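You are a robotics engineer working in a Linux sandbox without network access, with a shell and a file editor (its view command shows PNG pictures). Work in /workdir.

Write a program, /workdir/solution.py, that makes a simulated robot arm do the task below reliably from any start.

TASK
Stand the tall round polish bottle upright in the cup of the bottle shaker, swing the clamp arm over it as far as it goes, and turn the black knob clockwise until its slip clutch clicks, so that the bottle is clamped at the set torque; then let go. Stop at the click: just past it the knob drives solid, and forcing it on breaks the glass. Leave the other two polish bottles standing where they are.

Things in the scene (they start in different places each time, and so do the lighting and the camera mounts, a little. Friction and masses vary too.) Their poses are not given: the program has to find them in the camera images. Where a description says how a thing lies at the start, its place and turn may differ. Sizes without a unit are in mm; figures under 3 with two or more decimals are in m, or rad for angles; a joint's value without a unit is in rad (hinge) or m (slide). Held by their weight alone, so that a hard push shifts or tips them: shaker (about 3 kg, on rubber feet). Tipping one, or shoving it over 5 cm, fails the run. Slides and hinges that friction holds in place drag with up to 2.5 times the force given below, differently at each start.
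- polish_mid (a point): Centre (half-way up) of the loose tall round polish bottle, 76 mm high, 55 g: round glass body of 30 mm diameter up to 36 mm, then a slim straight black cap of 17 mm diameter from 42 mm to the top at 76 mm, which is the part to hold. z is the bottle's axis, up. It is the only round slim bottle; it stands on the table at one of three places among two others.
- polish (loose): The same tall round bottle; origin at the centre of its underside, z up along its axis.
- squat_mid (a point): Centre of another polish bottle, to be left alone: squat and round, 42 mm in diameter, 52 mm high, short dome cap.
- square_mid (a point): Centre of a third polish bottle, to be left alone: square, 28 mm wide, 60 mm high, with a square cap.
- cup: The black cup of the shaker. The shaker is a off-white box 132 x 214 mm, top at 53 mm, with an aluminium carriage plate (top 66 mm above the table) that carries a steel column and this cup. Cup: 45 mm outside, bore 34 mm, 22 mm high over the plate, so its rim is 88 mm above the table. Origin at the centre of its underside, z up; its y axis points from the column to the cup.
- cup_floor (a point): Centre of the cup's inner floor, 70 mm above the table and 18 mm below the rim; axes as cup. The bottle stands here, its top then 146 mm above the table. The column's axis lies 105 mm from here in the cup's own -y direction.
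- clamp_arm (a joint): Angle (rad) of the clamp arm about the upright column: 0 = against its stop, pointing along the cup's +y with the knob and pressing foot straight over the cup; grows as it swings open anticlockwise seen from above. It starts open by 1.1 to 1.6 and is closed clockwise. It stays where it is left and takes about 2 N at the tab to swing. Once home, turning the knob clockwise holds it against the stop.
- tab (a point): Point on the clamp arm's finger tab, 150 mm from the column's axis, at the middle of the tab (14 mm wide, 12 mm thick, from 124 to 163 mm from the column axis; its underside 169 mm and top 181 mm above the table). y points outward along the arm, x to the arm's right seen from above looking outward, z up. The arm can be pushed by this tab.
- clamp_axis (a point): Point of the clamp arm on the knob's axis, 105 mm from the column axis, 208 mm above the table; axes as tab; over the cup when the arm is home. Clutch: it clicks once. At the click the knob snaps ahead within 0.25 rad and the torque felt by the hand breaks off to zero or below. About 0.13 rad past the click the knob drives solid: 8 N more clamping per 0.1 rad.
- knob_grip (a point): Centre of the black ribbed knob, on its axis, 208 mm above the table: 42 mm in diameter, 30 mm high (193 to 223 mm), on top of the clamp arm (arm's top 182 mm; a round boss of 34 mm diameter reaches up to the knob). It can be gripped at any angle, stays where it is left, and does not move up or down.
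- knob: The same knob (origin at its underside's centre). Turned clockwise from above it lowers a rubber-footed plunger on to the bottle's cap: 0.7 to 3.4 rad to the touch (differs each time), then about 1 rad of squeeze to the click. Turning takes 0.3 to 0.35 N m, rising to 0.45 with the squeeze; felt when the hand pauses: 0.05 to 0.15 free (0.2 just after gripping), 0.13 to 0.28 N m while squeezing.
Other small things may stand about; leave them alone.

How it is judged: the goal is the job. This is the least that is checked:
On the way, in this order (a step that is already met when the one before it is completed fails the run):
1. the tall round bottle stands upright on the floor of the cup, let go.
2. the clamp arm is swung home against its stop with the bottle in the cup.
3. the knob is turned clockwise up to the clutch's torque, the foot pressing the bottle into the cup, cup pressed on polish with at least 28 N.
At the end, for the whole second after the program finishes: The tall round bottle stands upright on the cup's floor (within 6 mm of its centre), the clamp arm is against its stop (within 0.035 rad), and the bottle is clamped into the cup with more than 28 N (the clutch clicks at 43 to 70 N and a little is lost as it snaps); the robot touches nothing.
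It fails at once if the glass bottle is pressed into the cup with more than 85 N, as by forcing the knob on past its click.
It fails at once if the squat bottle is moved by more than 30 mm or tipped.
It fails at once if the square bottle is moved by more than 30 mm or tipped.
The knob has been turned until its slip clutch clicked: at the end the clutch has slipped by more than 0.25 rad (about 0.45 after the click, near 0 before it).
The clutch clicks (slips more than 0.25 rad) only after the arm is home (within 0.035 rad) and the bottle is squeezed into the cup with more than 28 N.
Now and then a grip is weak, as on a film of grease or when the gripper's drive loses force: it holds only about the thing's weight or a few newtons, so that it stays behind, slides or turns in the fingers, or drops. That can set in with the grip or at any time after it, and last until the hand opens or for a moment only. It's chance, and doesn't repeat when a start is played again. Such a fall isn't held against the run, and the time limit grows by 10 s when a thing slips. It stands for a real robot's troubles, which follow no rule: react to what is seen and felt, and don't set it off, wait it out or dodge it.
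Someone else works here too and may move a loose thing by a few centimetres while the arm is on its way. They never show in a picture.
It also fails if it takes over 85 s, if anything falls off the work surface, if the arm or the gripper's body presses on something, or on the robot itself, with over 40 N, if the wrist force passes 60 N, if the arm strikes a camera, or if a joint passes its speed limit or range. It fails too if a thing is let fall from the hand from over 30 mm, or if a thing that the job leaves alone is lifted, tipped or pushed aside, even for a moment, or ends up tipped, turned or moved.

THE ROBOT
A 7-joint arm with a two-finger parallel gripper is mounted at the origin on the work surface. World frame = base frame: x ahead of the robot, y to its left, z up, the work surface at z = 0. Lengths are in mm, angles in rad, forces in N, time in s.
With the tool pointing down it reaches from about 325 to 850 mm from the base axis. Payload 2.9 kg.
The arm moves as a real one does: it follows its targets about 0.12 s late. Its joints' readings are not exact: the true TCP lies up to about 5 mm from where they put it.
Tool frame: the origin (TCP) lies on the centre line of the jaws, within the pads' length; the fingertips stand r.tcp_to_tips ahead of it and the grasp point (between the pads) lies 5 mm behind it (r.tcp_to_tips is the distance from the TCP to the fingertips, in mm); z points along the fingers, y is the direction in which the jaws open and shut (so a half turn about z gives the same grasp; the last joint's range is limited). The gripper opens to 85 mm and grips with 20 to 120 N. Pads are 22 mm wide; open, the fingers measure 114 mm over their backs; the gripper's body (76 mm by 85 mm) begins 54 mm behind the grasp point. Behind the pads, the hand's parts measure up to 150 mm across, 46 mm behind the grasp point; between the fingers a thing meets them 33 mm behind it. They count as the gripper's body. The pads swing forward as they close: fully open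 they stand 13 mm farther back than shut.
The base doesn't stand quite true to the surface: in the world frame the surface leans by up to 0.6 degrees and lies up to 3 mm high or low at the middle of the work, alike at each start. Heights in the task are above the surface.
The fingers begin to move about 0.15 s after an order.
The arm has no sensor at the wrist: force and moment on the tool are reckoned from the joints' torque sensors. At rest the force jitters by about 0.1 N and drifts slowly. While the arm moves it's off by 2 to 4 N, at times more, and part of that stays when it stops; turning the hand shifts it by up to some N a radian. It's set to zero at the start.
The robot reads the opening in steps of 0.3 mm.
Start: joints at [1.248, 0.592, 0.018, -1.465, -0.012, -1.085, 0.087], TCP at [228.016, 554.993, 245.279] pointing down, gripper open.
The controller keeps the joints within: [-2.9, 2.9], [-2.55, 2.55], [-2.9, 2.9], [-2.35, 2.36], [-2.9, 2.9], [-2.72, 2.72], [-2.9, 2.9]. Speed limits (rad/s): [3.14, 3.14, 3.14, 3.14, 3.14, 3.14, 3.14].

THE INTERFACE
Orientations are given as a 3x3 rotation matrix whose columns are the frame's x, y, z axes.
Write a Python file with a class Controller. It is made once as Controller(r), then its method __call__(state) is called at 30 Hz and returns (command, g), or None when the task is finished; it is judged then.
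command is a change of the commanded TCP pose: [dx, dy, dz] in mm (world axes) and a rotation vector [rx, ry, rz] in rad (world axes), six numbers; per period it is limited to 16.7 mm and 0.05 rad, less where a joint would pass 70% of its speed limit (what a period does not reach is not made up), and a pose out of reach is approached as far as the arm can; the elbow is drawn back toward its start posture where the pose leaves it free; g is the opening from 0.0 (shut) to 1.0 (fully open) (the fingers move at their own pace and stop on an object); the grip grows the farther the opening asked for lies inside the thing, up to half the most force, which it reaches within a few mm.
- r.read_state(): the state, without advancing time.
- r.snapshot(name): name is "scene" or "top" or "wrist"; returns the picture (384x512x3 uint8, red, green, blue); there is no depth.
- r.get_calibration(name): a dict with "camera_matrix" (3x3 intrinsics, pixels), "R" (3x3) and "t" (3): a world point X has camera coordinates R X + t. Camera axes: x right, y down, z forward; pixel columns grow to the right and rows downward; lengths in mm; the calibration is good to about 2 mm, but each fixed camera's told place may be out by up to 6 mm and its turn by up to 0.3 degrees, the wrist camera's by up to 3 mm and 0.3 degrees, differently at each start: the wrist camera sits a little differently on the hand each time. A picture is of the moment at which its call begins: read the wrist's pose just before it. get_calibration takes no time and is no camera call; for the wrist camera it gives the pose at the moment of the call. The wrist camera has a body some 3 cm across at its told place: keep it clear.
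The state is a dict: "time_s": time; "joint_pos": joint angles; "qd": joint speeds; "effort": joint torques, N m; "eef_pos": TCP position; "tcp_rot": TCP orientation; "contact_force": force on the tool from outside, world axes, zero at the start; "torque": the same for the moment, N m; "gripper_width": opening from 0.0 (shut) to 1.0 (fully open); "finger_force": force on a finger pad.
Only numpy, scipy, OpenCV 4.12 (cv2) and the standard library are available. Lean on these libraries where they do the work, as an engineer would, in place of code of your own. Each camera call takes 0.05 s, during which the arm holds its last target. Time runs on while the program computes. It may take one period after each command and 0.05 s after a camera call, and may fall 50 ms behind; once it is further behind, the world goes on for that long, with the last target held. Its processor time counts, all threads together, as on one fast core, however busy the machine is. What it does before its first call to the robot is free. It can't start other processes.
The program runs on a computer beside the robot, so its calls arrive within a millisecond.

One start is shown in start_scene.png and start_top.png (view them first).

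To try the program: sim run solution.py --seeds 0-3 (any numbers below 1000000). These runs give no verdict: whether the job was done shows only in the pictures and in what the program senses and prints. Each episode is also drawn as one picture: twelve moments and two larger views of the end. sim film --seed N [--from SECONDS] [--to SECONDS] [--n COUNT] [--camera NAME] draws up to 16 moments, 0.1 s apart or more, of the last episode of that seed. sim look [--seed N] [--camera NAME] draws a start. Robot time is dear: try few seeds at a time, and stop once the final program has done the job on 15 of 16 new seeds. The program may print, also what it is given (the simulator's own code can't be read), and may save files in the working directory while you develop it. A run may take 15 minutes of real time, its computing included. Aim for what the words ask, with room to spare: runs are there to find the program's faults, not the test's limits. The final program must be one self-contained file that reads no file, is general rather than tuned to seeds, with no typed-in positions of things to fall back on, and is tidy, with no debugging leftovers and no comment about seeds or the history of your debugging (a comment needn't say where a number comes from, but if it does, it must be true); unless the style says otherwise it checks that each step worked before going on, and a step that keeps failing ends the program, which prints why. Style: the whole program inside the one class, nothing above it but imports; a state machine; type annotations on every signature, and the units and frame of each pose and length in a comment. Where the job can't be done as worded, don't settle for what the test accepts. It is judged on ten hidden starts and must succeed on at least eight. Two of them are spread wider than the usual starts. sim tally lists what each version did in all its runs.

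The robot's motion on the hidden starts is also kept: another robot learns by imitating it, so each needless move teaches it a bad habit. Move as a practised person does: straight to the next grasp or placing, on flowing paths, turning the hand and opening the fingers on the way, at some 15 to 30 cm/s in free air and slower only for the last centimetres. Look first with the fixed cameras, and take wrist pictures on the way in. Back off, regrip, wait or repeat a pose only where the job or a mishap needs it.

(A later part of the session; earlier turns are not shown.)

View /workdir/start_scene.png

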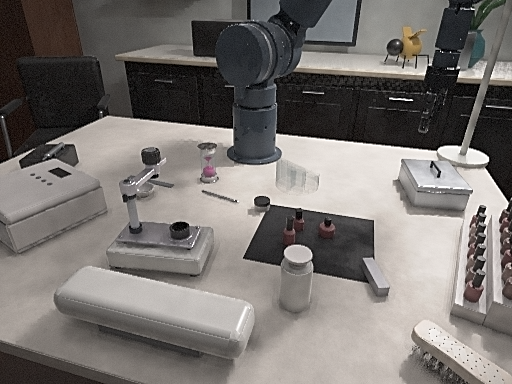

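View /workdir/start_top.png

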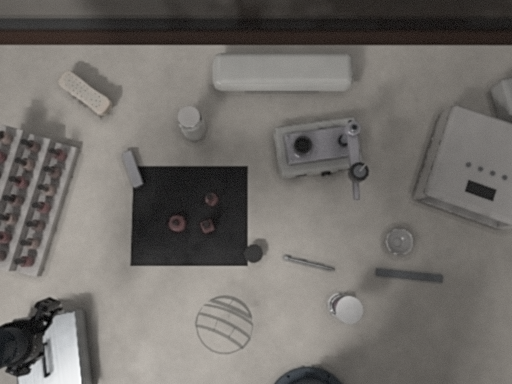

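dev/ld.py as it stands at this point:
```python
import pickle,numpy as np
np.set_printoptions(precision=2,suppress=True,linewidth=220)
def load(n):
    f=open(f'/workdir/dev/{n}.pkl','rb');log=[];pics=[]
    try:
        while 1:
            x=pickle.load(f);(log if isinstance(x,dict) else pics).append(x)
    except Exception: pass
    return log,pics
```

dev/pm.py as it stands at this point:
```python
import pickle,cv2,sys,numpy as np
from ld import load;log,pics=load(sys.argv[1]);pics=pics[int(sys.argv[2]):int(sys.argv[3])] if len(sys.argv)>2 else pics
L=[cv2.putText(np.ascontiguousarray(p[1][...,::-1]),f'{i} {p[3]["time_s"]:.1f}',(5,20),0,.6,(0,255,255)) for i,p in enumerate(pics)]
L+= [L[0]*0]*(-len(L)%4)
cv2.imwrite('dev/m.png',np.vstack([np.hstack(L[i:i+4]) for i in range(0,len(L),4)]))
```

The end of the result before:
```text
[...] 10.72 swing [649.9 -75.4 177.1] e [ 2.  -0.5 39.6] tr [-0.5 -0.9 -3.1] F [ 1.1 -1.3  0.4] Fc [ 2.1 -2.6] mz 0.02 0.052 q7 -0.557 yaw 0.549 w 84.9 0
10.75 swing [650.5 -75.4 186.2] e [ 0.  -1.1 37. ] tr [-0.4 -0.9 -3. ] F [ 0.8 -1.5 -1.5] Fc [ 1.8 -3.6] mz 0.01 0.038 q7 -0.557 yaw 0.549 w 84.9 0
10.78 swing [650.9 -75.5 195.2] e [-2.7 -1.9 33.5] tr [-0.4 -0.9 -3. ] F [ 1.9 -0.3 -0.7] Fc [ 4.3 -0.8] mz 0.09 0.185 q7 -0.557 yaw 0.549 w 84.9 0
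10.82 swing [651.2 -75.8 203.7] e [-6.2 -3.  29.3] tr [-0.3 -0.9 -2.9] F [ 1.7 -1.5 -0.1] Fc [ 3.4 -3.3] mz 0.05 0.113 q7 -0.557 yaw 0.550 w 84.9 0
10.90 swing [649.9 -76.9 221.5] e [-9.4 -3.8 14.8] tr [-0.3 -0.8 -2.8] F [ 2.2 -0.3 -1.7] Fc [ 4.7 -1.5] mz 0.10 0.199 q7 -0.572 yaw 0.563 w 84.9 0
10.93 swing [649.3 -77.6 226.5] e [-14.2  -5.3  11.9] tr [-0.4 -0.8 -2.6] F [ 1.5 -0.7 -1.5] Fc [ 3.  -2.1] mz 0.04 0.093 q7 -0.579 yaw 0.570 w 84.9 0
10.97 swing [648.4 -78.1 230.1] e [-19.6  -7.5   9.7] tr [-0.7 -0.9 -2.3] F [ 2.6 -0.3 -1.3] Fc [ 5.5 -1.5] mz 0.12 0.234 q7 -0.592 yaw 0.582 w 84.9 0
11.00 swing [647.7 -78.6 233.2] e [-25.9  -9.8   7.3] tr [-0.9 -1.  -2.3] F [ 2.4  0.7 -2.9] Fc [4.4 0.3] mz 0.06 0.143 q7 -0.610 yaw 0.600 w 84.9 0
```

```bash
cd /workdir; cat > dev/tr.py <<'E'
import sys;from ld import *
log,_=load(sys.argv[1]);a,b=map(float,sys.argv[2:4]);k=int(sys.argv[4]) if len(sys.argv)>4 else 1
for l in [l for l in log if a<=l['time_s']<=b][::k]:
    R=l['tcp_rot'];m=R.T@l['torque'];F=l['contact_force'];mc=m-np.cross([.014,-.043,.167],R.T@F)
    print(f"{l['time_s']:.2f} {l['tag']}",l['eef_pos'].round(1),'e',(l['ref']-l['eef_pos']).round(1),'F',F.round(1),'mc',mc,f"mz {m[2]:.2f} e7 {l['effort'][6]:.2f} yaw {np.arctan2(R[1,0],R[0,0]):.3f} w {l['gripper_width']*85:.1f} {l['finger_force']:.0f}")
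E
python3 dev/tr.py r0 9.4 9.9 3;python3 dev/tr.py r0 12.8 20.4 3; python3 dev/tr.py r0 20.4 25 2; python3 dev/pm.py r0 18 40
```

View /workdir/dev/m.png

```text
9.40 insert [652.9 -75.7 136.3] e [-0.1  0.3 -1.1] F [ 0.4 -1.1  0.5] mc [ 0.01 -0.12  0.07] mz 0.07 e7 0.76 yaw 0.549 w 15.1 59
9.50 insert [652.8 -75.6 135.5] e [-0.1  0.2 -1.1] F [ 1.  -1.3 -0.3] mc [-0.02 -0.09  0.06] mz 0.09 e7 0.74 yaw 0.549 w 15.1 59
9.60 insert [652.9 -75.5 135. ] e [-0. -0.  0.] F [-1.  -1.   6.1] mc [-0.17 -0.21  0.09] mz 0.04 e7 0.76 yaw 0.549 w 15.1 59
9.70 insert [652.9 -75.5 135. ] e [-0. -0.  0.] F [-1.6 -1.2  7.9] mc [-0.23 -0.28  0.1 ] mz 0.02 e7 0.80 yaw 0.548 w 15.1 59
9.80 insert [652.9 -75.5 135. ] e [-0.1 -0.1  0. ] F [-1.7 -1.5  8.4] mc [-0.27 -0.31  0.11] mz 0.02 e7 0.79 yaw 0.548 w 15.1 59
12.80 swing [ 421.9 -166.9  180.7] e [ 2.9  6.7 -8.2] F [-2.2  0.1 -0.4] mc [ 0.   -0.01  0.  ] mz 0.01 e7 0.92 yaw 1.873 w 84.9 0
12.90 swing [ 422.5 -162.4  172.4] e [ 5.  10.2 -0.4] F [-3.8 -1.6 -0.4] mc [0.02 0.01 0.  ] mz -0.07 e7 0.92 yaw 1.870 w 84.9 0
13.00 swing [ 424.4 -155.   169.7] e [ 7.  14.   2.3] F [-2.5 -0.8  0.6] mc [0.02 0.05 0.03] mz -0.00 e7 0.90 yaw 1.869 w 84.9 0
13.10 swing [ 427.  -145.4  169.7] e [ 9.  16.2  2.3] F [-1.7 -5.8 -1.2] mc [-0.01 -0.14  0.55] mz 0.28 e7 0.61 yaw 1.867 w 84.9 2
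13.20 swing [ 430.  -132.7  169.2] e [11.2 14.   2.8] F [-2.4 -6.8  1.1] mc [-0.17 -0.2   0.5 ] mz 0.19 e7 0.68 yaw 1.869 w 84.9 2
13.30 swing [ 435.8 -121.7  169.3] e [11.1 12.6  2.7] F [-5.2 -5.4 -0.1] mc [ 0.06 -0.11  0.37] mz 0.13 e7 0.74 yaw 1.871 w 84.9 2
13.40 swing [ 443.4 -111.6  169.5] e [10.  11.8  2.5] F [-10.5  -1.6  -0.4] mc [ 0.15 -0.03  0.04] mz -0.04 e7 0.92 yaw 1.872 w 84.9 2
13.50 swing [ 449.9 -102.6  169.9] e [10.7 11.7  2.1] F [-7.8 -2.  -0.5] mc [ 0.19 -0.04  0.09] mz -0.00 e7 0.85 yaw 1.871 w 84.9 2
13.60 swing [457.2 -94.1 170.3] e [11.3 11.5  1.7] F [-7.  -3.4 -2.5] mc [ 0.35 -0.05  0.12] mz -0.04 e7 0.91 yaw 1.870 w 84.9 2
13.70 swing [465.  -86.1 170.8] e [12.  11.1  1.2] F [-6.9 -4.1 -4.5] mc [ 0.44 -0.05  0.21] mz 0.02 e7 0.85 yaw 1.870 w 84.9 2
13.80 swing [473.5 -78.5 171.3] e [12.6 10.6  0.7] F [-5.9 -4.1 -2.9] mc [ 0.37 -0.04  0.26] mz 0.07 e7 0.75 yaw 1.869 w 84.9 2
13.90 swing [482.4 -71.5 171.7] e [13.4  9.8  0.3] F [-7.7 -3.7 -3.2] mc [ 0.34 -0.07  0.34] mz 0.16 e7 0.71 yaw 1.869 w 84.9 2
14.00 swing [491.4 -65.2 171.9] e [14.4  9.2  0.1] F [-4.6 -4.1 -2.6] mc [ 0.26 -0.11  0.37] mz 0.18 e7 0.67 yaw 1.867 w 84.9 2
14.10 swing [500.8 -59.9 172. ] e [16.2  8.9 -0. ] F [-6.4 -5.2 -1.1] mc [ 0.22 -0.13  0.4 ] mz 0.15 e7 0.73 yaw 1.865 w 84.9 2
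14.20 swing [510.6 -55.4 172.1] e [18.8  8.9 -0.1] F [-7.9 -4.9 -2.3] mc [ 0.2  -0.1   0.38] mz 0.15 e7 0.72 yaw 1.861 w 84.9 2
14.30 swing [522.2 -50.3 172.1] e [20.5  7.3 -0.1] F [-7.9 -5.7  0.4] mc [ 0.07 -0.16  0.48] mz 0.21 e7 0.64 yaw 1.858 w 84.9 2
14.40 swing [535.3 -45.9 172. ] e [20.9  5.3 -0. ] F [-6.8 -6.6  1.7] mc [-0.   -0.13  0.44] mz 0.14 e7 0.73 yaw 1.859 w 84.9 2
14.50 swing [548.7 -42.5 171.8] e [21.2  3.   0.2] F [-8.6 -3.2  2.7] mc [-0.04 -0.15  0.37] mz 0.22 e7 0.63 yaw 1.860 w 84.9 2
14.60 swing [562.1 -40.3 171.5] e [20.3  0.9  0.5] F [-7.8 -4.9  1.1] mc [-0.04 -0.12  0.35] mz 0.12 e7 0.70 yaw 1.861 w 84.9 2
14.70 swing [575.2 -37.5 171. ] e [15.5 -2.3  1. ] F [-8.8 -3.8  0.3] mc [ 0.06 -0.08  0.31] mz 0.13 e7 0.71 yaw 1.865 w 84.9 2
14.80 swing [585.7 -35.4 170.3] e [ 8.4 -4.8  1.7] F [-7.8 -3.7  1.3] mc [ 0.04 -0.08  0.26] mz 0.08 e7 0.70 yaw 1.869 w 84.9 2
14.90 swing [591.6 -35.3 170. ] e [ 3.8 -5.1  2. ] F [-7.6 -2.2  0.5] mc [ 0.03 -0.04  0.16] mz 0.06 e7 0.69 yaw 1.872 w 84.9 2
15.00 swing [593.7 -36.  170.5] e [ 2.9 -4.6  1.5] F [-8.5  1.3 -3.6] mc [ 0.34  0.07 -0.08] mz -0.02 e7 0.41 yaw 1.872 w 84.9 2
15.10 swing [595.1 -36.7 171.3] e [ 2.7 -4.1  0.7] F [-8.5  2.8 -3.7] mc [ 0.43  0.1  -0.25] mz -0.13 e7 -0.00 yaw 1.871 w 84.9 2
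15.20 swing [597.1 -37.5 172. ] e [ 1.9 -3.5 -0. ] F [-7.7  2.1 -2.9] mc [ 0.41  0.13 -0.26] mz -0.17 e7 -0.52 yaw 1.870 w 84.9 2
15.30 swing [598.6 -37.9 172. ] e [ 1.5 -3.4  0. ] F [-7.1  2.  -3.4] mc [ 0.36  0.12 -0.29] mz -0.21 e7 -0.63 yaw 1.870 w 84.9 2
15.40 swing [600.  -38.2 171.8] e [ 1.3 -3.3  0.2] F [-8.1  2.1 -3.3] mc [ 0.27  0.11 -0.26] mz -0.17 e7 -0.67 yaw 1.871 w 84.9 2
15.50 swing [601.4 -38.5 171.8] e [ 1.1 -3.3  0.2] F [-8.8  1.5 -2.1] mc [ 0.24  0.09 -0.19] mz -0.13 e7 -0.69 yaw 1.872 w 84.9 2
15.60 swing [602.4 -38.7 171.7] e [ 1.2 -3.3  0.3] F [-8.8  1.2 -1.6] mc [ 0.21  0.06 -0.21] mz -0.16 e7 -0.66 yaw 1.872 w 84.9 3
15.70 swing [602.8 -39.2 171.6] e [ 2.1 -3.   0.4] F [-9.9  6.7  0.6] mc [ 0.02  0.14 -0.63] mz -0.34 e7 -0.49 yaw 1.874 w 84.9 4
15.80 swing [603.7 -39.5 171.7] e [ 2.3 -3.   0.3] F [-12.3   7.    2.2] mc [-0.2   0.1  -0.66] mz -0.34 e7 -0.51 yaw 1.875 w 84.9 5
15.90 swing [605.2 -39.9 172.1] e [ 1.9 -2.7 -0.1] F [-13.8   7.2   4.7] mc [-0.35  0.08 -0.65] mz -0.33 e7 -0.50 yaw 1.875 w 84.9 5
16.00 swing [606.4 -40.3 172.3] e [ 1.4 -2.5 -0.3] F [-14.1   7.5   6.9] mc [-0.53  0.04 -0.68] mz -0.35 e7 -0.51 yaw 1.875 w 84.9 5
16.10 swing [607.5 -40.7 172.5] e [ 0.5 -2.1 -0.5] F [-14.1   7.7   8.1] mc [-0.67  0.03 -0.72] mz -0.38 e7 -0.46 yaw 1.876 w 84.9 6
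16.20 swing [608.2 -41.  172.7] e [-0.1 -1.8 -0.7] F [-13.9   7.9   8.7] mc [-0.75  0.04 -0.82] mz -0.47 e7 -0.41 yaw 1.876 w 84.9 6
16.30 swing [608.5 -41.3 172.8] e [-0.5 -1.5 -0.8] F [-13.9   9.3   9.1] mc [-0.76  0.07 -0.94] mz -0.52 e7 -0.35 yaw 1.877 w 84.9 6
16.40 swing [608.8 -41.6 172.9] e [-0.8 -1.2 -0.9] F [-14.3  10.4   9. ] mc [-0.78  0.08 -1.06] mz -0.59 e7 -0.28 yaw 1.878 w 84.9 6
16.50 swing [609.  -41.9 172.9] e [-1.  -0.9 -0.9] F [-12.3  12.1   8.3] mc [-0.78  0.11 -1.16] mz -0.62 e7 -0.24 yaw 1.878 w 84.9 6
16.60 swing [609.2 -42.2 173. ] e [-1.2 -0.6 -0.9] F [-11.9  12.8   7.8] mc [-0.73  0.15 -1.19] mz -0.62 e7 -0.25 yaw 1.879 w 84.9 6
16.75 swing [609.1 -42.9 172.8] e [-1.9  0.3 -0.3] F [-12.   14.    6.6] mc [-0.68  0.14 -1.27] mz -0.64 e7 -0.23 yaw 1.879 w 84.9 5
16.85 grip [608.7 -43.2 172.7] e [-4.9  1.7  2.1] F [-10.1  13.2   4.1] mc [-0.31  0.14 -1.18] mz -0.58 e7 -0.24 yaw 1.876 w 84.9 5
16.95 grip [607.5 -45.5 172.1] e [-8.8  5.6  9.5] F [-5.6  2.3 -2.6] mc [-0.01 -0.03 -0.21] mz -0.11 e7 -0.33 yaw 1.869 w 84.9 1
17.05 grip [602.7 -46.7 173.1] e [-7.2  7.8 21.8] F [-1.9  0.3 -0.7] mc [0.02 0.1  0.05] mz 0.07 e7 -0.21 yaw 1.865 w 84.9 0
17.15 grip [596.5 -41.3 183.2] e [-1.8  2.6 30.1] F [-3.9  0.  -3.4] mc [ 0.01 -0.06 -0.02] mz -0.02 e7 0.49 yaw 1.867 w 84.9 0
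17.25 grip [590.7 -38.  202.6] e [ 5.3 -1.5 28.3] F [-4.2  0.1 -2.3] mc [-0.11 -0.09 -0.01] mz -0.01 e7 0.82 yaw 1.872 w 84.9 0
17.40 grip [591.7 -39.  231.4] e [ 9.6 -4.1 10.4] F [-4.2 -0.5 -0.2] mc [-0.09 -0.01  0.02] mz -0.01 e7 -0.92 yaw 1.871 w 84.9 0
17.50 grip [595.4 -38.1 240.2] e [ 16.  -11.8   5.5] F [-4.7 -0.8 -2.6] mc [-0.05 -0.1  -0.03] mz -0.07 e7 -0.85 yaw 1.883 w 84.9 0
17.65 grip [611.7 -45.1 252.9] e [ 12.  -13.1  -6.3] F [-2.9 -0.5  0.6] mc [0.09 0.   0.01] mz -0.01 e7 -0.84 yaw 1.916 w 84.9 0
17.75 grip [619.2 -51.4 251.9] e [ 16.6 -15.   -4.9] F [-5.6  2.3  0.3] mc [ 0.   -0.07 -0.02] mz 0.10 e7 -1.03 yaw 1.942 w 84.9 0
17.85 grip [629.8 -60.1 249.1] e [ 15.5 -12.6  -3.2] F [-4.1  1.5 -1.3] mc [ 0.05 -0.01  0.01] mz 0.09 e7 -0.96 yaw 1.973 w 84.9 0
18.00 grip [643.9 -71.8 245. ] e [ 6.1 -4.1 -4. ] F [-4.1  0.4  0.6] mc [0.04 0.06 0.05] mz 0.09 e7 -0.95 yaw 2.008 w 68.3 0
18.10 grip [648.5 -74.3 242.4] e [ 2.4 -2.2 -9.4] F [-4.8 -0.1  1. ] mc [ 0.03 -0.02  0.01] mz 0.04 e7 -0.84 yaw 2.023 w 61.9 0
18.25 grip [648.3 -77.  233. ] e [ 2.7  0.4 -8.9] F [-5.2 -0.6 -0.4] mc [-0.07 -0.03  0.  ] mz 0.01 e7 -0.80 yaw 2.031 w 61.9 0
18.35 grip [654.  -76.6 229.2] e [ -3.  -0. -13.] F [-4.7 -0.7  0.7] mc [ 0.02 -0.02  0.  ] mz 0.00 e7 -0.80 yaw 2.032 w 61.9 0
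18.45 grip [656.5 -76.4 221. ] e [-5.6 -0.1 -9.5] F [-3.  -0.5  1.8] mc [ 0.02 -0.    0.02] mz 0.02 e7 -0.83 yaw 2.033 w 61.9 0
18.55 grip [653.  -76.2 211.1] e [-2.  -0.4 -1. ] F [-4.   1.2 -0.3] mc [ 0.07 -0.08 -0.02] mz 0.06 e7 -0.88 yaw 2.034 w 61.9 0
18.65 grip [650.1 -80.  208. ] e [0.9 3.4 2. ] F [-4.2  0.8 -0.5] mc [-0.01  0.01  0.03] mz 0.10 e7 -0.91 yaw 2.031 w 61.9 0
18.75 grip [650.  -80.8 208.6] e [1.  4.3 1.4] F [-4.4 -0.4 -0.8] mc [-0.03  0.03  0.04] mz 0.05 e7 -0.41 yaw 2.030 w 61.9 0
18.90 grip [650.5 -76.2 208.6] e [ 0.5 -0.3  1.4] F [-1.9 -2.  -0.5] mc [ 0.03 -0.04 -0.02] mz -0.10 e7 1.02 yaw 2.037 w 61.9 0
19.00 grip [650.4 -74.9 208.4] e [ 0.5 -1.6  1.6] F [-3.  -2.6 -0.7] mc [ 0.02 -0.   -0.  ] mz -0.10 e7 0.91 yaw 2.037 w 61.9 0
19.10 grip [650.2 -75.1 208.6] e [ 0.8 -1.4  1.4] F [-2.4 -1.3  0. ] mc [ 0.02 -0.   -0.  ] mz -0.05 e7 0.66 yaw 2.034 w 61.9 0
19.20 grip [651.4 -75.2 209.2] e [-0.4 -1.3  0.8] F [-4.3  0.4 -0.7] mc [ 0.01 -0.01  0.01] mz 0.06 e7 0.08 yaw 2.033 w 61.9 0
19.30 grip [653.  -75.2 211.1] e [-2.  -1.4 -1.1] F [-4.3 -0.3 -1.4] mc [-0.   -0.01  0.02] mz 0.03 e7 -0.56 yaw 2.033 w 61.9 0
19.40 grip [651.9 -75.6 210.8] e [-0.9 -0.9 -0.8] F [-4.7 -0.9 -2.2] mc [ 0.01 -0.02 -0.  ] mz -0.01 e7 -0.82 yaw 2.032 w 61.9 0
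19.50 grip [651.7 -76.6 211.2] e [-0.8  0.1 -1.2] F [-3.3  0.2 -0.9] mc [-0.   -0.    0.02] mz 0.05 e7 -0.87 yaw 2.032 w 60.7 0
19.60 grip [651.4 -76.7 211. ] e [-0.5  0.1 -1. ] F [-2.4  1.3 -0.6] mc [ 0.03 -0.02  0.01] mz 0.08 e7 -0.89 yaw 2.032 w 46.5 0
19.70 grip [652.4 -75.9 211.7] e [-1.4 -0.7 -1.7] F [-0.3  1.1  3.4] mc [-0.56 -0.26 -0.18] mz -0.13 e7 -0.87 yaw 2.034 w 39.2 61
19.85 turn [652.5 -76.1 211.7] e [-1.5 -0.4 -1.7] F [2.  5.7 5.6] mc [-0.7   0.01 -0.35] mz -0.11 e7 -0.71 yaw 2.033 w 39.2 61
19.95 turn [652.  -76.  211.6] e [-1.1 -0.5 -1.6] F [ 5.   6.8 10.2] mc [-1.05 -0.13 -0.41] mz -0.13 e7 -0.23 yaw 2.033 w 39.2 62
20.05 turn [651.5 -76.  211.5] e [-0.6 -0.5 -1.5] F [ 6.6 10.9 12.4] mc [-1.26 -0.06 -0.58] mz -0.13 e7 1.07 yaw 2.023 w 39.2 62
20.15 turn [651.5 -76.  211.7] e [-0.5 -0.6 -1.7] F [8.9 9.9 8.1] mc [-1.12  0.03 -0.74] mz -0.33 e7 1.35 yaw 1.993 w 39.2 62
20.25 turn [650.1 -75.5 211.8] e [ 0.8 -1.  -1.8] F [ 9.6 10.2  2. ] mc [-0.94  0.11 -0.81] mz -0.37 e7 1.39 yaw 1.944 w 39.2 62
20.35 turn [647.6 -76.5 211.9] e [ 3.4 -0.1 -1.9] F [ 7.1  5.4 -3.8] mc [-0.56  0.15 -0.65] mz -0.41 e7 1.41 yaw 1.886 w 39.2 61
20.42 turn [646.3 -77.6 211.7] e [ 4.6  1.  -1.7] F [ 4.9  7.2 -0.7] mc [-0.65  0.23 -0.66] mz -0.32 e7 1.34 yaw 1.845 w 39.2 61
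20.48 turn [646.9 -77.6 211.6] e [ 4.   1.  -1.6] F [-1.1  8.1  6.9] mc [-0.56  0.17 -0.66] mz -0.30 e7 1.33 yaw 1.805 w 39.2 62
20.55 turn [649.  -78.  211.5] e [ 2.   1.5 -1.5] F [-2.3  6.1  9.7] mc [-0.55  0.11 -0.58] mz -0.32 e7 1.33 yaw 1.765 w 39.2 62
20.62 turn [650.4 -78.4 211.4] e [ 0.6  1.8 -1.4] F [-6.7  7.6 15.4] mc [-0.58  0.06 -0.57] mz -0.28 e7 1.29 yaw 1.724 w 39.2 63
20.68 turn [650.8 -78.3 211.3] e [ 0.2  1.8 -1.3] F [-10.5   7.   20. ] mc [-0.59 -0.01 -0.5 ] mz -0.28 e7 1.28 yaw 1.684 w 39.2 63
20.75 turn [651.  -78.3 211.3] e [-0.   1.7 -1.3] F [-11.3   6.3  21.8] mc [-0.57 -0.06 -0.44] mz -0.28 e7 1.29 yaw 1.643 w 39.2 63
20.82 turn [651.1 -78.2 211.3] e [-0.1  1.6 -1.3] F [-11.    4.3  19.9] mc [-0.5  -0.08 -0.38] mz -0.33 e7 1.32 yaw 1.603 w 39.2 63
20.88 turn [651.2 -78.1 211.3] e [-0.3  1.6 -1.3] F [-10.7   3.9  17.7] mc [-0.46 -0.11 -0.32] mz -0.31 e7 1.29 yaw 1.563 w 39.2 63
20.95 turn [651.4 -78.1 211.3] e [-0.4  1.5 -1.3] F [-8.5  3.2 17.3] mc [-0.47 -0.14 -0.28] mz -0.28 e7 1.27 yaw 1.523 w 39.2 63
21.02 turn [651.5 -78.  211.4] e [-0.5  1.5 -1.4] F [-7.7  2.2 17.1] mc [-0.47 -0.19 -0.24] mz -0.28 e7 1.30 yaw 1.482 w 39.2 63
21.08 turn [651.6 -78.  211.4] e [-0.6  1.4 -1.4] F [-6.7 -0.1 16.5] mc [-0.43 -0.2  -0.21] mz -0.34 e7 1.33 yaw 1.442 w 39.2 63
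21.15 turn [651.7 -77.9 211.4] e [-0.7  1.4 -1.4] F [-5.3 -0.8 15.5] mc [-0.45 -0.24 -0.19] mz -0.34 e7 1.33 yaw 1.402 w 39.2 63
21.22 turn [651.8 -77.9 211.4] e [-0.8  1.4 -1.4] F [-3.3 -1.5 15. ] mc [-0.44 -0.23 -0.18] mz -0.31 e7 1.30 yaw 1.362 w 39.2 62
21.28 turn [651.8 -77.9 211.4] e [-0.9  1.3 -1.4] F [-2.7 -0.9 12.2] mc [-0.5  -0.27 -0.18] mz -0.27 e7 1.28 yaw 1.322 w 39.2 62
21.35 turn [651.9 -77.9 211.5] e [-0.9  1.3 -1.5] F [-0.5 -4.7 12.5] mc [-0.51 -0.23 -0.2 ] mz -0.38 e7 1.37 yaw 1.282 w 39.2 62
21.42 turn [651.9 -77.8 211.5] e [-1.   1.3 -1.5] F [ 2.5 -4.3  9.8] mc [-0.55 -0.23 -0.21] mz -0.30 e7 1.29 yaw 1.242 w 39.2 62
21.48 turn [652.  -77.8 211.5] e [-1.   1.2 -1.5] F [ 2.5 -5.6  7.9] mc [-0.59 -0.19 -0.24] mz -0.36 e7 1.36 yaw 1.202 w 39.2 62
21.55 turn [652.  -77.7 211.6] e [-1.   1.2 -1.6] F [ 5.4 -7.1  6.5] mc [-0.65 -0.19 -0.28] mz -0.36 e7 1.35 yaw 1.162 w 39.2 62
21.62 turn [651.7 -77.6 211.6] e [-0.8  1.1 -1.6] F [ 4.7 -8.2  6.7] mc [-0.64 -0.19 -0.3 ] mz -0.42 e7 1.40 yaw 1.122 w 39.2 62
21.68 turn [651.4 -77.5 211.6] e [-0.5  0.9 -1.6] F [ 5.5 -8.6  6.6] mc [-0.63 -0.19 -0.3 ] mz -0.39 e7 1.39 yaw 1.081 w 39.2 62
21.75 turn [651.2 -77.4 211.6] e [-0.3  0.9 -1.6] F [ 6.8 -6.8  6.6] mc [-0.64 -0.18 -0.31] mz -0.28 e7 1.25 yaw 1.041 w 39.2 62
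21.82 turn [651.2 -77.4 211.7] e [-0.2  0.8 -1.7] F [ 6.7 -9.1  7.1] mc [-0.65 -0.19 -0.33] mz -0.36 e7 1.34 yaw 1.001 w 39.2 62
21.88 turn [651.2 -77.4 211.7] e [-0.3  0.9 -1.7] F [  5.9 -10.7   7.9] mc [-0.68 -0.17 -0.35] mz -0.43 e7 1.41 yaw 0.962 w 39.2 62
21.95 turn [651.3 -77.4 211.7] e [-0.3  0.9 -1.7] F [  5.2 -10.2   6. ] mc [-0.71 -0.17 -0.38] mz -0.44 e7 1.42 yaw 0.922 w 39.2 62
22.02 turn [651.3 -77.5 211.8] e [-0.4  0.9 -1.8] F [  6.1 -11.3   6.8] mc [-0.74 -0.18 -0.41] mz -0.45 e7 1.42 yaw 0.882 w 39.2 62
22.08 turn [651.3 -77.5 211.8] e [-0.3  0.9 -1.8] F [  6.2 -12.    7.3] mc [-0.75 -0.17 -0.42] mz -0.45 e7 1.44 yaw 0.842 w 39.2 62
22.15 turn [651.3 -77.5 211.9] e [-0.3  1.  -1.9] F [  6.2 -12.4   7.3] mc [-0.79 -0.16 -0.45] mz -0.46 e7 1.42 yaw 0.802 w 39.2 62
22.22 turn [651.2 -77.5 211.9] e [-0.3  1.  -1.9] F [  5.6 -12.3   7.2] mc [-0.81 -0.16 -0.47] mz -0.48 e7 1.48 yaw 0.762 w 39.2 62
22.28 turn [651.2 -77.6 212. ] e [-0.3  1.  -2. ] F [  5.3 -13.3   7.6] mc [-0.83 -0.17 -0.49] mz -0.51 e7 1.52 yaw 0.722 w 39.2 62
22.35 turn [651.2 -77.6 212. ] e [-0.2  1.  -2. ] F [  6.1 -14.4   8.2] mc [-0.88 -0.17 -0.53] mz -0.50 e7 1.51 yaw 0.682 w 39.2 62
22.42 turn [650.7 -77.5 212.2] e [ 0.3  0.9 -2.2] F [  6.6 -14.5   7.7] mc [-1.02 -0.08 -0.56] mz -0.48 e7 1.50 yaw 0.642 w 39.2 62
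22.48 turn [650.6 -77.  212.2] e [ 0.3  0.4 -2.2] F [  5.7 -14.8   7.8] mc [-0.96 -0.06 -0.53] mz -0.46 e7 1.50 yaw 0.601 w 39.2 62
22.55 turn [650.6 -76.8 212.2] e [ 0.  0. -0.] F [  6.4 -16.4   6.6] mc [-0.94 -0.05 -0.35] mz -0.25 e7 1.23 yaw 0.559 w 39.2 62
22.67 turn [650.7 -76.5 211.9] e [-0.1 -0.3  0.3] F [  7.7 -15.    6.1] mc [-0.75 -0.02 -0.09] mz 0.13 e7 -0.42 yaw 0.510 w 39.2 62
22.73 turn [650.4 -75.5 211.7] e [ 0.2 -1.3  0.4] F [  6.5 -16.    7.4] mc [-0.82 -0.08  0.1 ] mz 0.24 e7 -1.02 yaw 0.524 w 39.2 62
22.80 turn [650.5 -74.4 211.5] e [ 0.2 -2.4  0.6] F [  2.5 -15.   17.2] mc [-1.18 -0.48  0.3 ] mz 0.27 e7 -1.08 yaw 0.539 w 39.2 62
22.87 turn [650.6 -74.5 211.4] e [ 0.  -2.2  0.8] F [ -0.3 -13.9  23.6] mc [-1.28 -0.6   0.38] mz 0.23 e7 -1.06 yaw 0.546 w 39.2 63
22.93 turn [650.8 -74.7 211.3] e [-0.2 -2.1  0.8] F [ -1.8 -12.5  23.9] mc [-1.23 -0.63  0.44] mz 0.24 e7 -1.06 yaw 0.549 w 39.2 63
23.00 turn [650.9 -74.8 211.4] e [-0.3 -2.   0.7] F [ -3.  -13.5  19.9] mc [-0.97 -0.58  0.51] mz 0.24 e7 -0.67 yaw 0.550 w 39.2 63
23.07 turn [650.9 -74.8 211.5] e [-0.3 -1.9  0.7] F [ -3.1 -12.8  17.8] mc [-0.88 -0.52  0.51] mz 0.24 e7 -0.20 yaw 0.552 w 39.2 63
23.18 leave [650.8 -74.9 211.5] e [-0.2 -1.9  0.6] F [ -1.6 -10.6  15.6] mc [-0.82 -0.4   0.42] mz 0.24 e7 0.63 yaw 0.554 w 39.2 63
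23.25 leave [650.8 -74.9 211.5] e [-0.2 -1.9  0.6] F [ -1.4 -10.4  15. ] mc [-0.79 -0.38  0.36] mz 0.19 e7 0.57 yaw 0.555 w 39.2 62
23.32 leave [650.8 -75.  211.4] e [-0.1 -1.8  0.7] F [  0.1 -10.1   2.4] mc [-0.43 -0.02  0.2 ] mz 0.09 e7 0.61 yaw 0.556 w 40.7 6
23.38 leave [649.9 -71.8 209. ] e [ 0.7 -5.   3.2] F [ 0.7 -1.7 -0.4] mc [-0.01  0.    0.  ] mz 0.02 e7 0.80 yaw 0.558 w 50.0 0
23.45 leave [649.7 -70.6 208.2] e [ 1.  -6.2  4. ] F [1.3 0.  0.1] mc [-0.09 -0.03 -0.  ] mz 0.06 e7 0.77 yaw 0.560 w 59.9 0
23.52 leave [650.1 -72.7 208.8] e [ 0.5 -4.1  3.3] F [ 2.2 -0.4  0.1] mc [-0.03 -0.06 -0.03] mz 0.06 e7 0.76 yaw 0.561 w 68.9 0
23.58 leave [649.3 -75.6 210. ] e [ 1.4 -1.2  2.2] F [ 2.  -1.8 -1.1] mc [-0.03  0.01  0.01] mz 0.08 e7 0.75 yaw 0.559 w 70.0 0
23.70 leave [649.5 -78.3 212.1] e [1.1 1.5 0.3] F [ 0.4 -0.6  0.2] mc [-0.02  0.01  0.  ] mz 0.01 e7 0.80 yaw 0.558 w 70.0 0
23.77 leave [649.7 -78.2 212.5] e [0.9 1.4 1.2] F [ 0.7 -0.7 -1. ] mc [-0.04 -0.01  0.  ] mz 0.03 e7 0.80 yaw 0.558 w 70.0 0
23.83 leave [649.9 -77.7 212.5] e [0.8 0.9 4.8] F [ 1.6 -0.7 -1.6] mc [-0.02 -0.02 -0.  ] mz 0.06 e7 0.77 yaw 0.558 w 70.0 0
23.90 leave [649.5 -77.  212.9] e [ 1.1  0.2 10.8] F [ 1.5 -0.6 -2.2] mc [-0.02 -0.03 -0.02] mz 0.04 e7 0.79 yaw 0.558 w 70.0 0
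23.97 leave [648.  -76.4 214.6] e [ 2.6 -0.4 17.8] F [ 0.7 -0.5 -3.7] mc [ 0.   -0.02 -0.03] mz 0.00 e7 0.81 yaw 0.559 w 70.0 0
24.03 leave [645.3 -76.3 218.6] e [ 5.3 -0.5 23.6] F [ 2.7 -0.4 -2.8] mc [-0.03  0.12  0.04] mz 0.16 e7 0.66 yaw 0.559 w 70.0 0
24.10 leave [645.4 -76.5 226.8] e [ 5.3 -0.3 25.1] F [ 1.4  0.6 -1.8] mc [-0.02  0.05  0.02] mz 0.09 e7 0.74 yaw 0.558 w 70.0 0
24.17 leave [648.  -76.9 239. ] e [ 2.6  0.1 21.7] F [ 1.2 -1.1 -1.1] mc [-0.03 -0.03 -0.02] mz 0.03 e7 0.79 yaw 0.558 w 70.0 0
24.23 leave [650.  -77.2 250.8] e [ 0.7  0.4 16.2] F [ 2.2 -0.7 -1.5] mc [-0.05 -0.05 -0.02] mz 0.07 e7 0.76 yaw 0.558 w 70.0 0
24.30 leave [650.7 -77.3 260.5] e [-0.1  0.5 10.1] F [ 0.7 -1.1 -1.6] mc [-0.05 -0.03  0.  ] mz 0.02 e7 0.80 yaw 0.558 w 70.0 0
24.37 leave [651.4 -77.2 267.8] e [-0.8  0.4  4.2] F [ 2.1 -1.5  0.4] mc [-0.1  -0.01 -0.  ] mz 0.07 e7 0.73 yaw 0.558 w 70.0 0
24.43 leave [651.9 -77.1 271.6] e [-1.3  0.3  0.5] F [ 0.9 -1.4  0. ] mc [-0.06 -0.03 -0.01] mz 0.01 e7 0.82 yaw 0.558 w 70.0 0
24.50 leave [651.7 -76.9 272.2] e [-1.1  0.1 -0.1] F [-0.5 -0.3 -1.7] mc [-0.05  0.01  0.  ] mz -0.02 e7 0.84 yaw 0.558 w 70.0 0
24.57 end [652.  -76.6 271.8] e [-1.4 -0.2  0.4] F [ 0.8  0.8 -1. ] mc [-0.01 -0.02 -0.  ] mz 0.04 e7 0.79 yaw 0.559 w 70.0 0
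```

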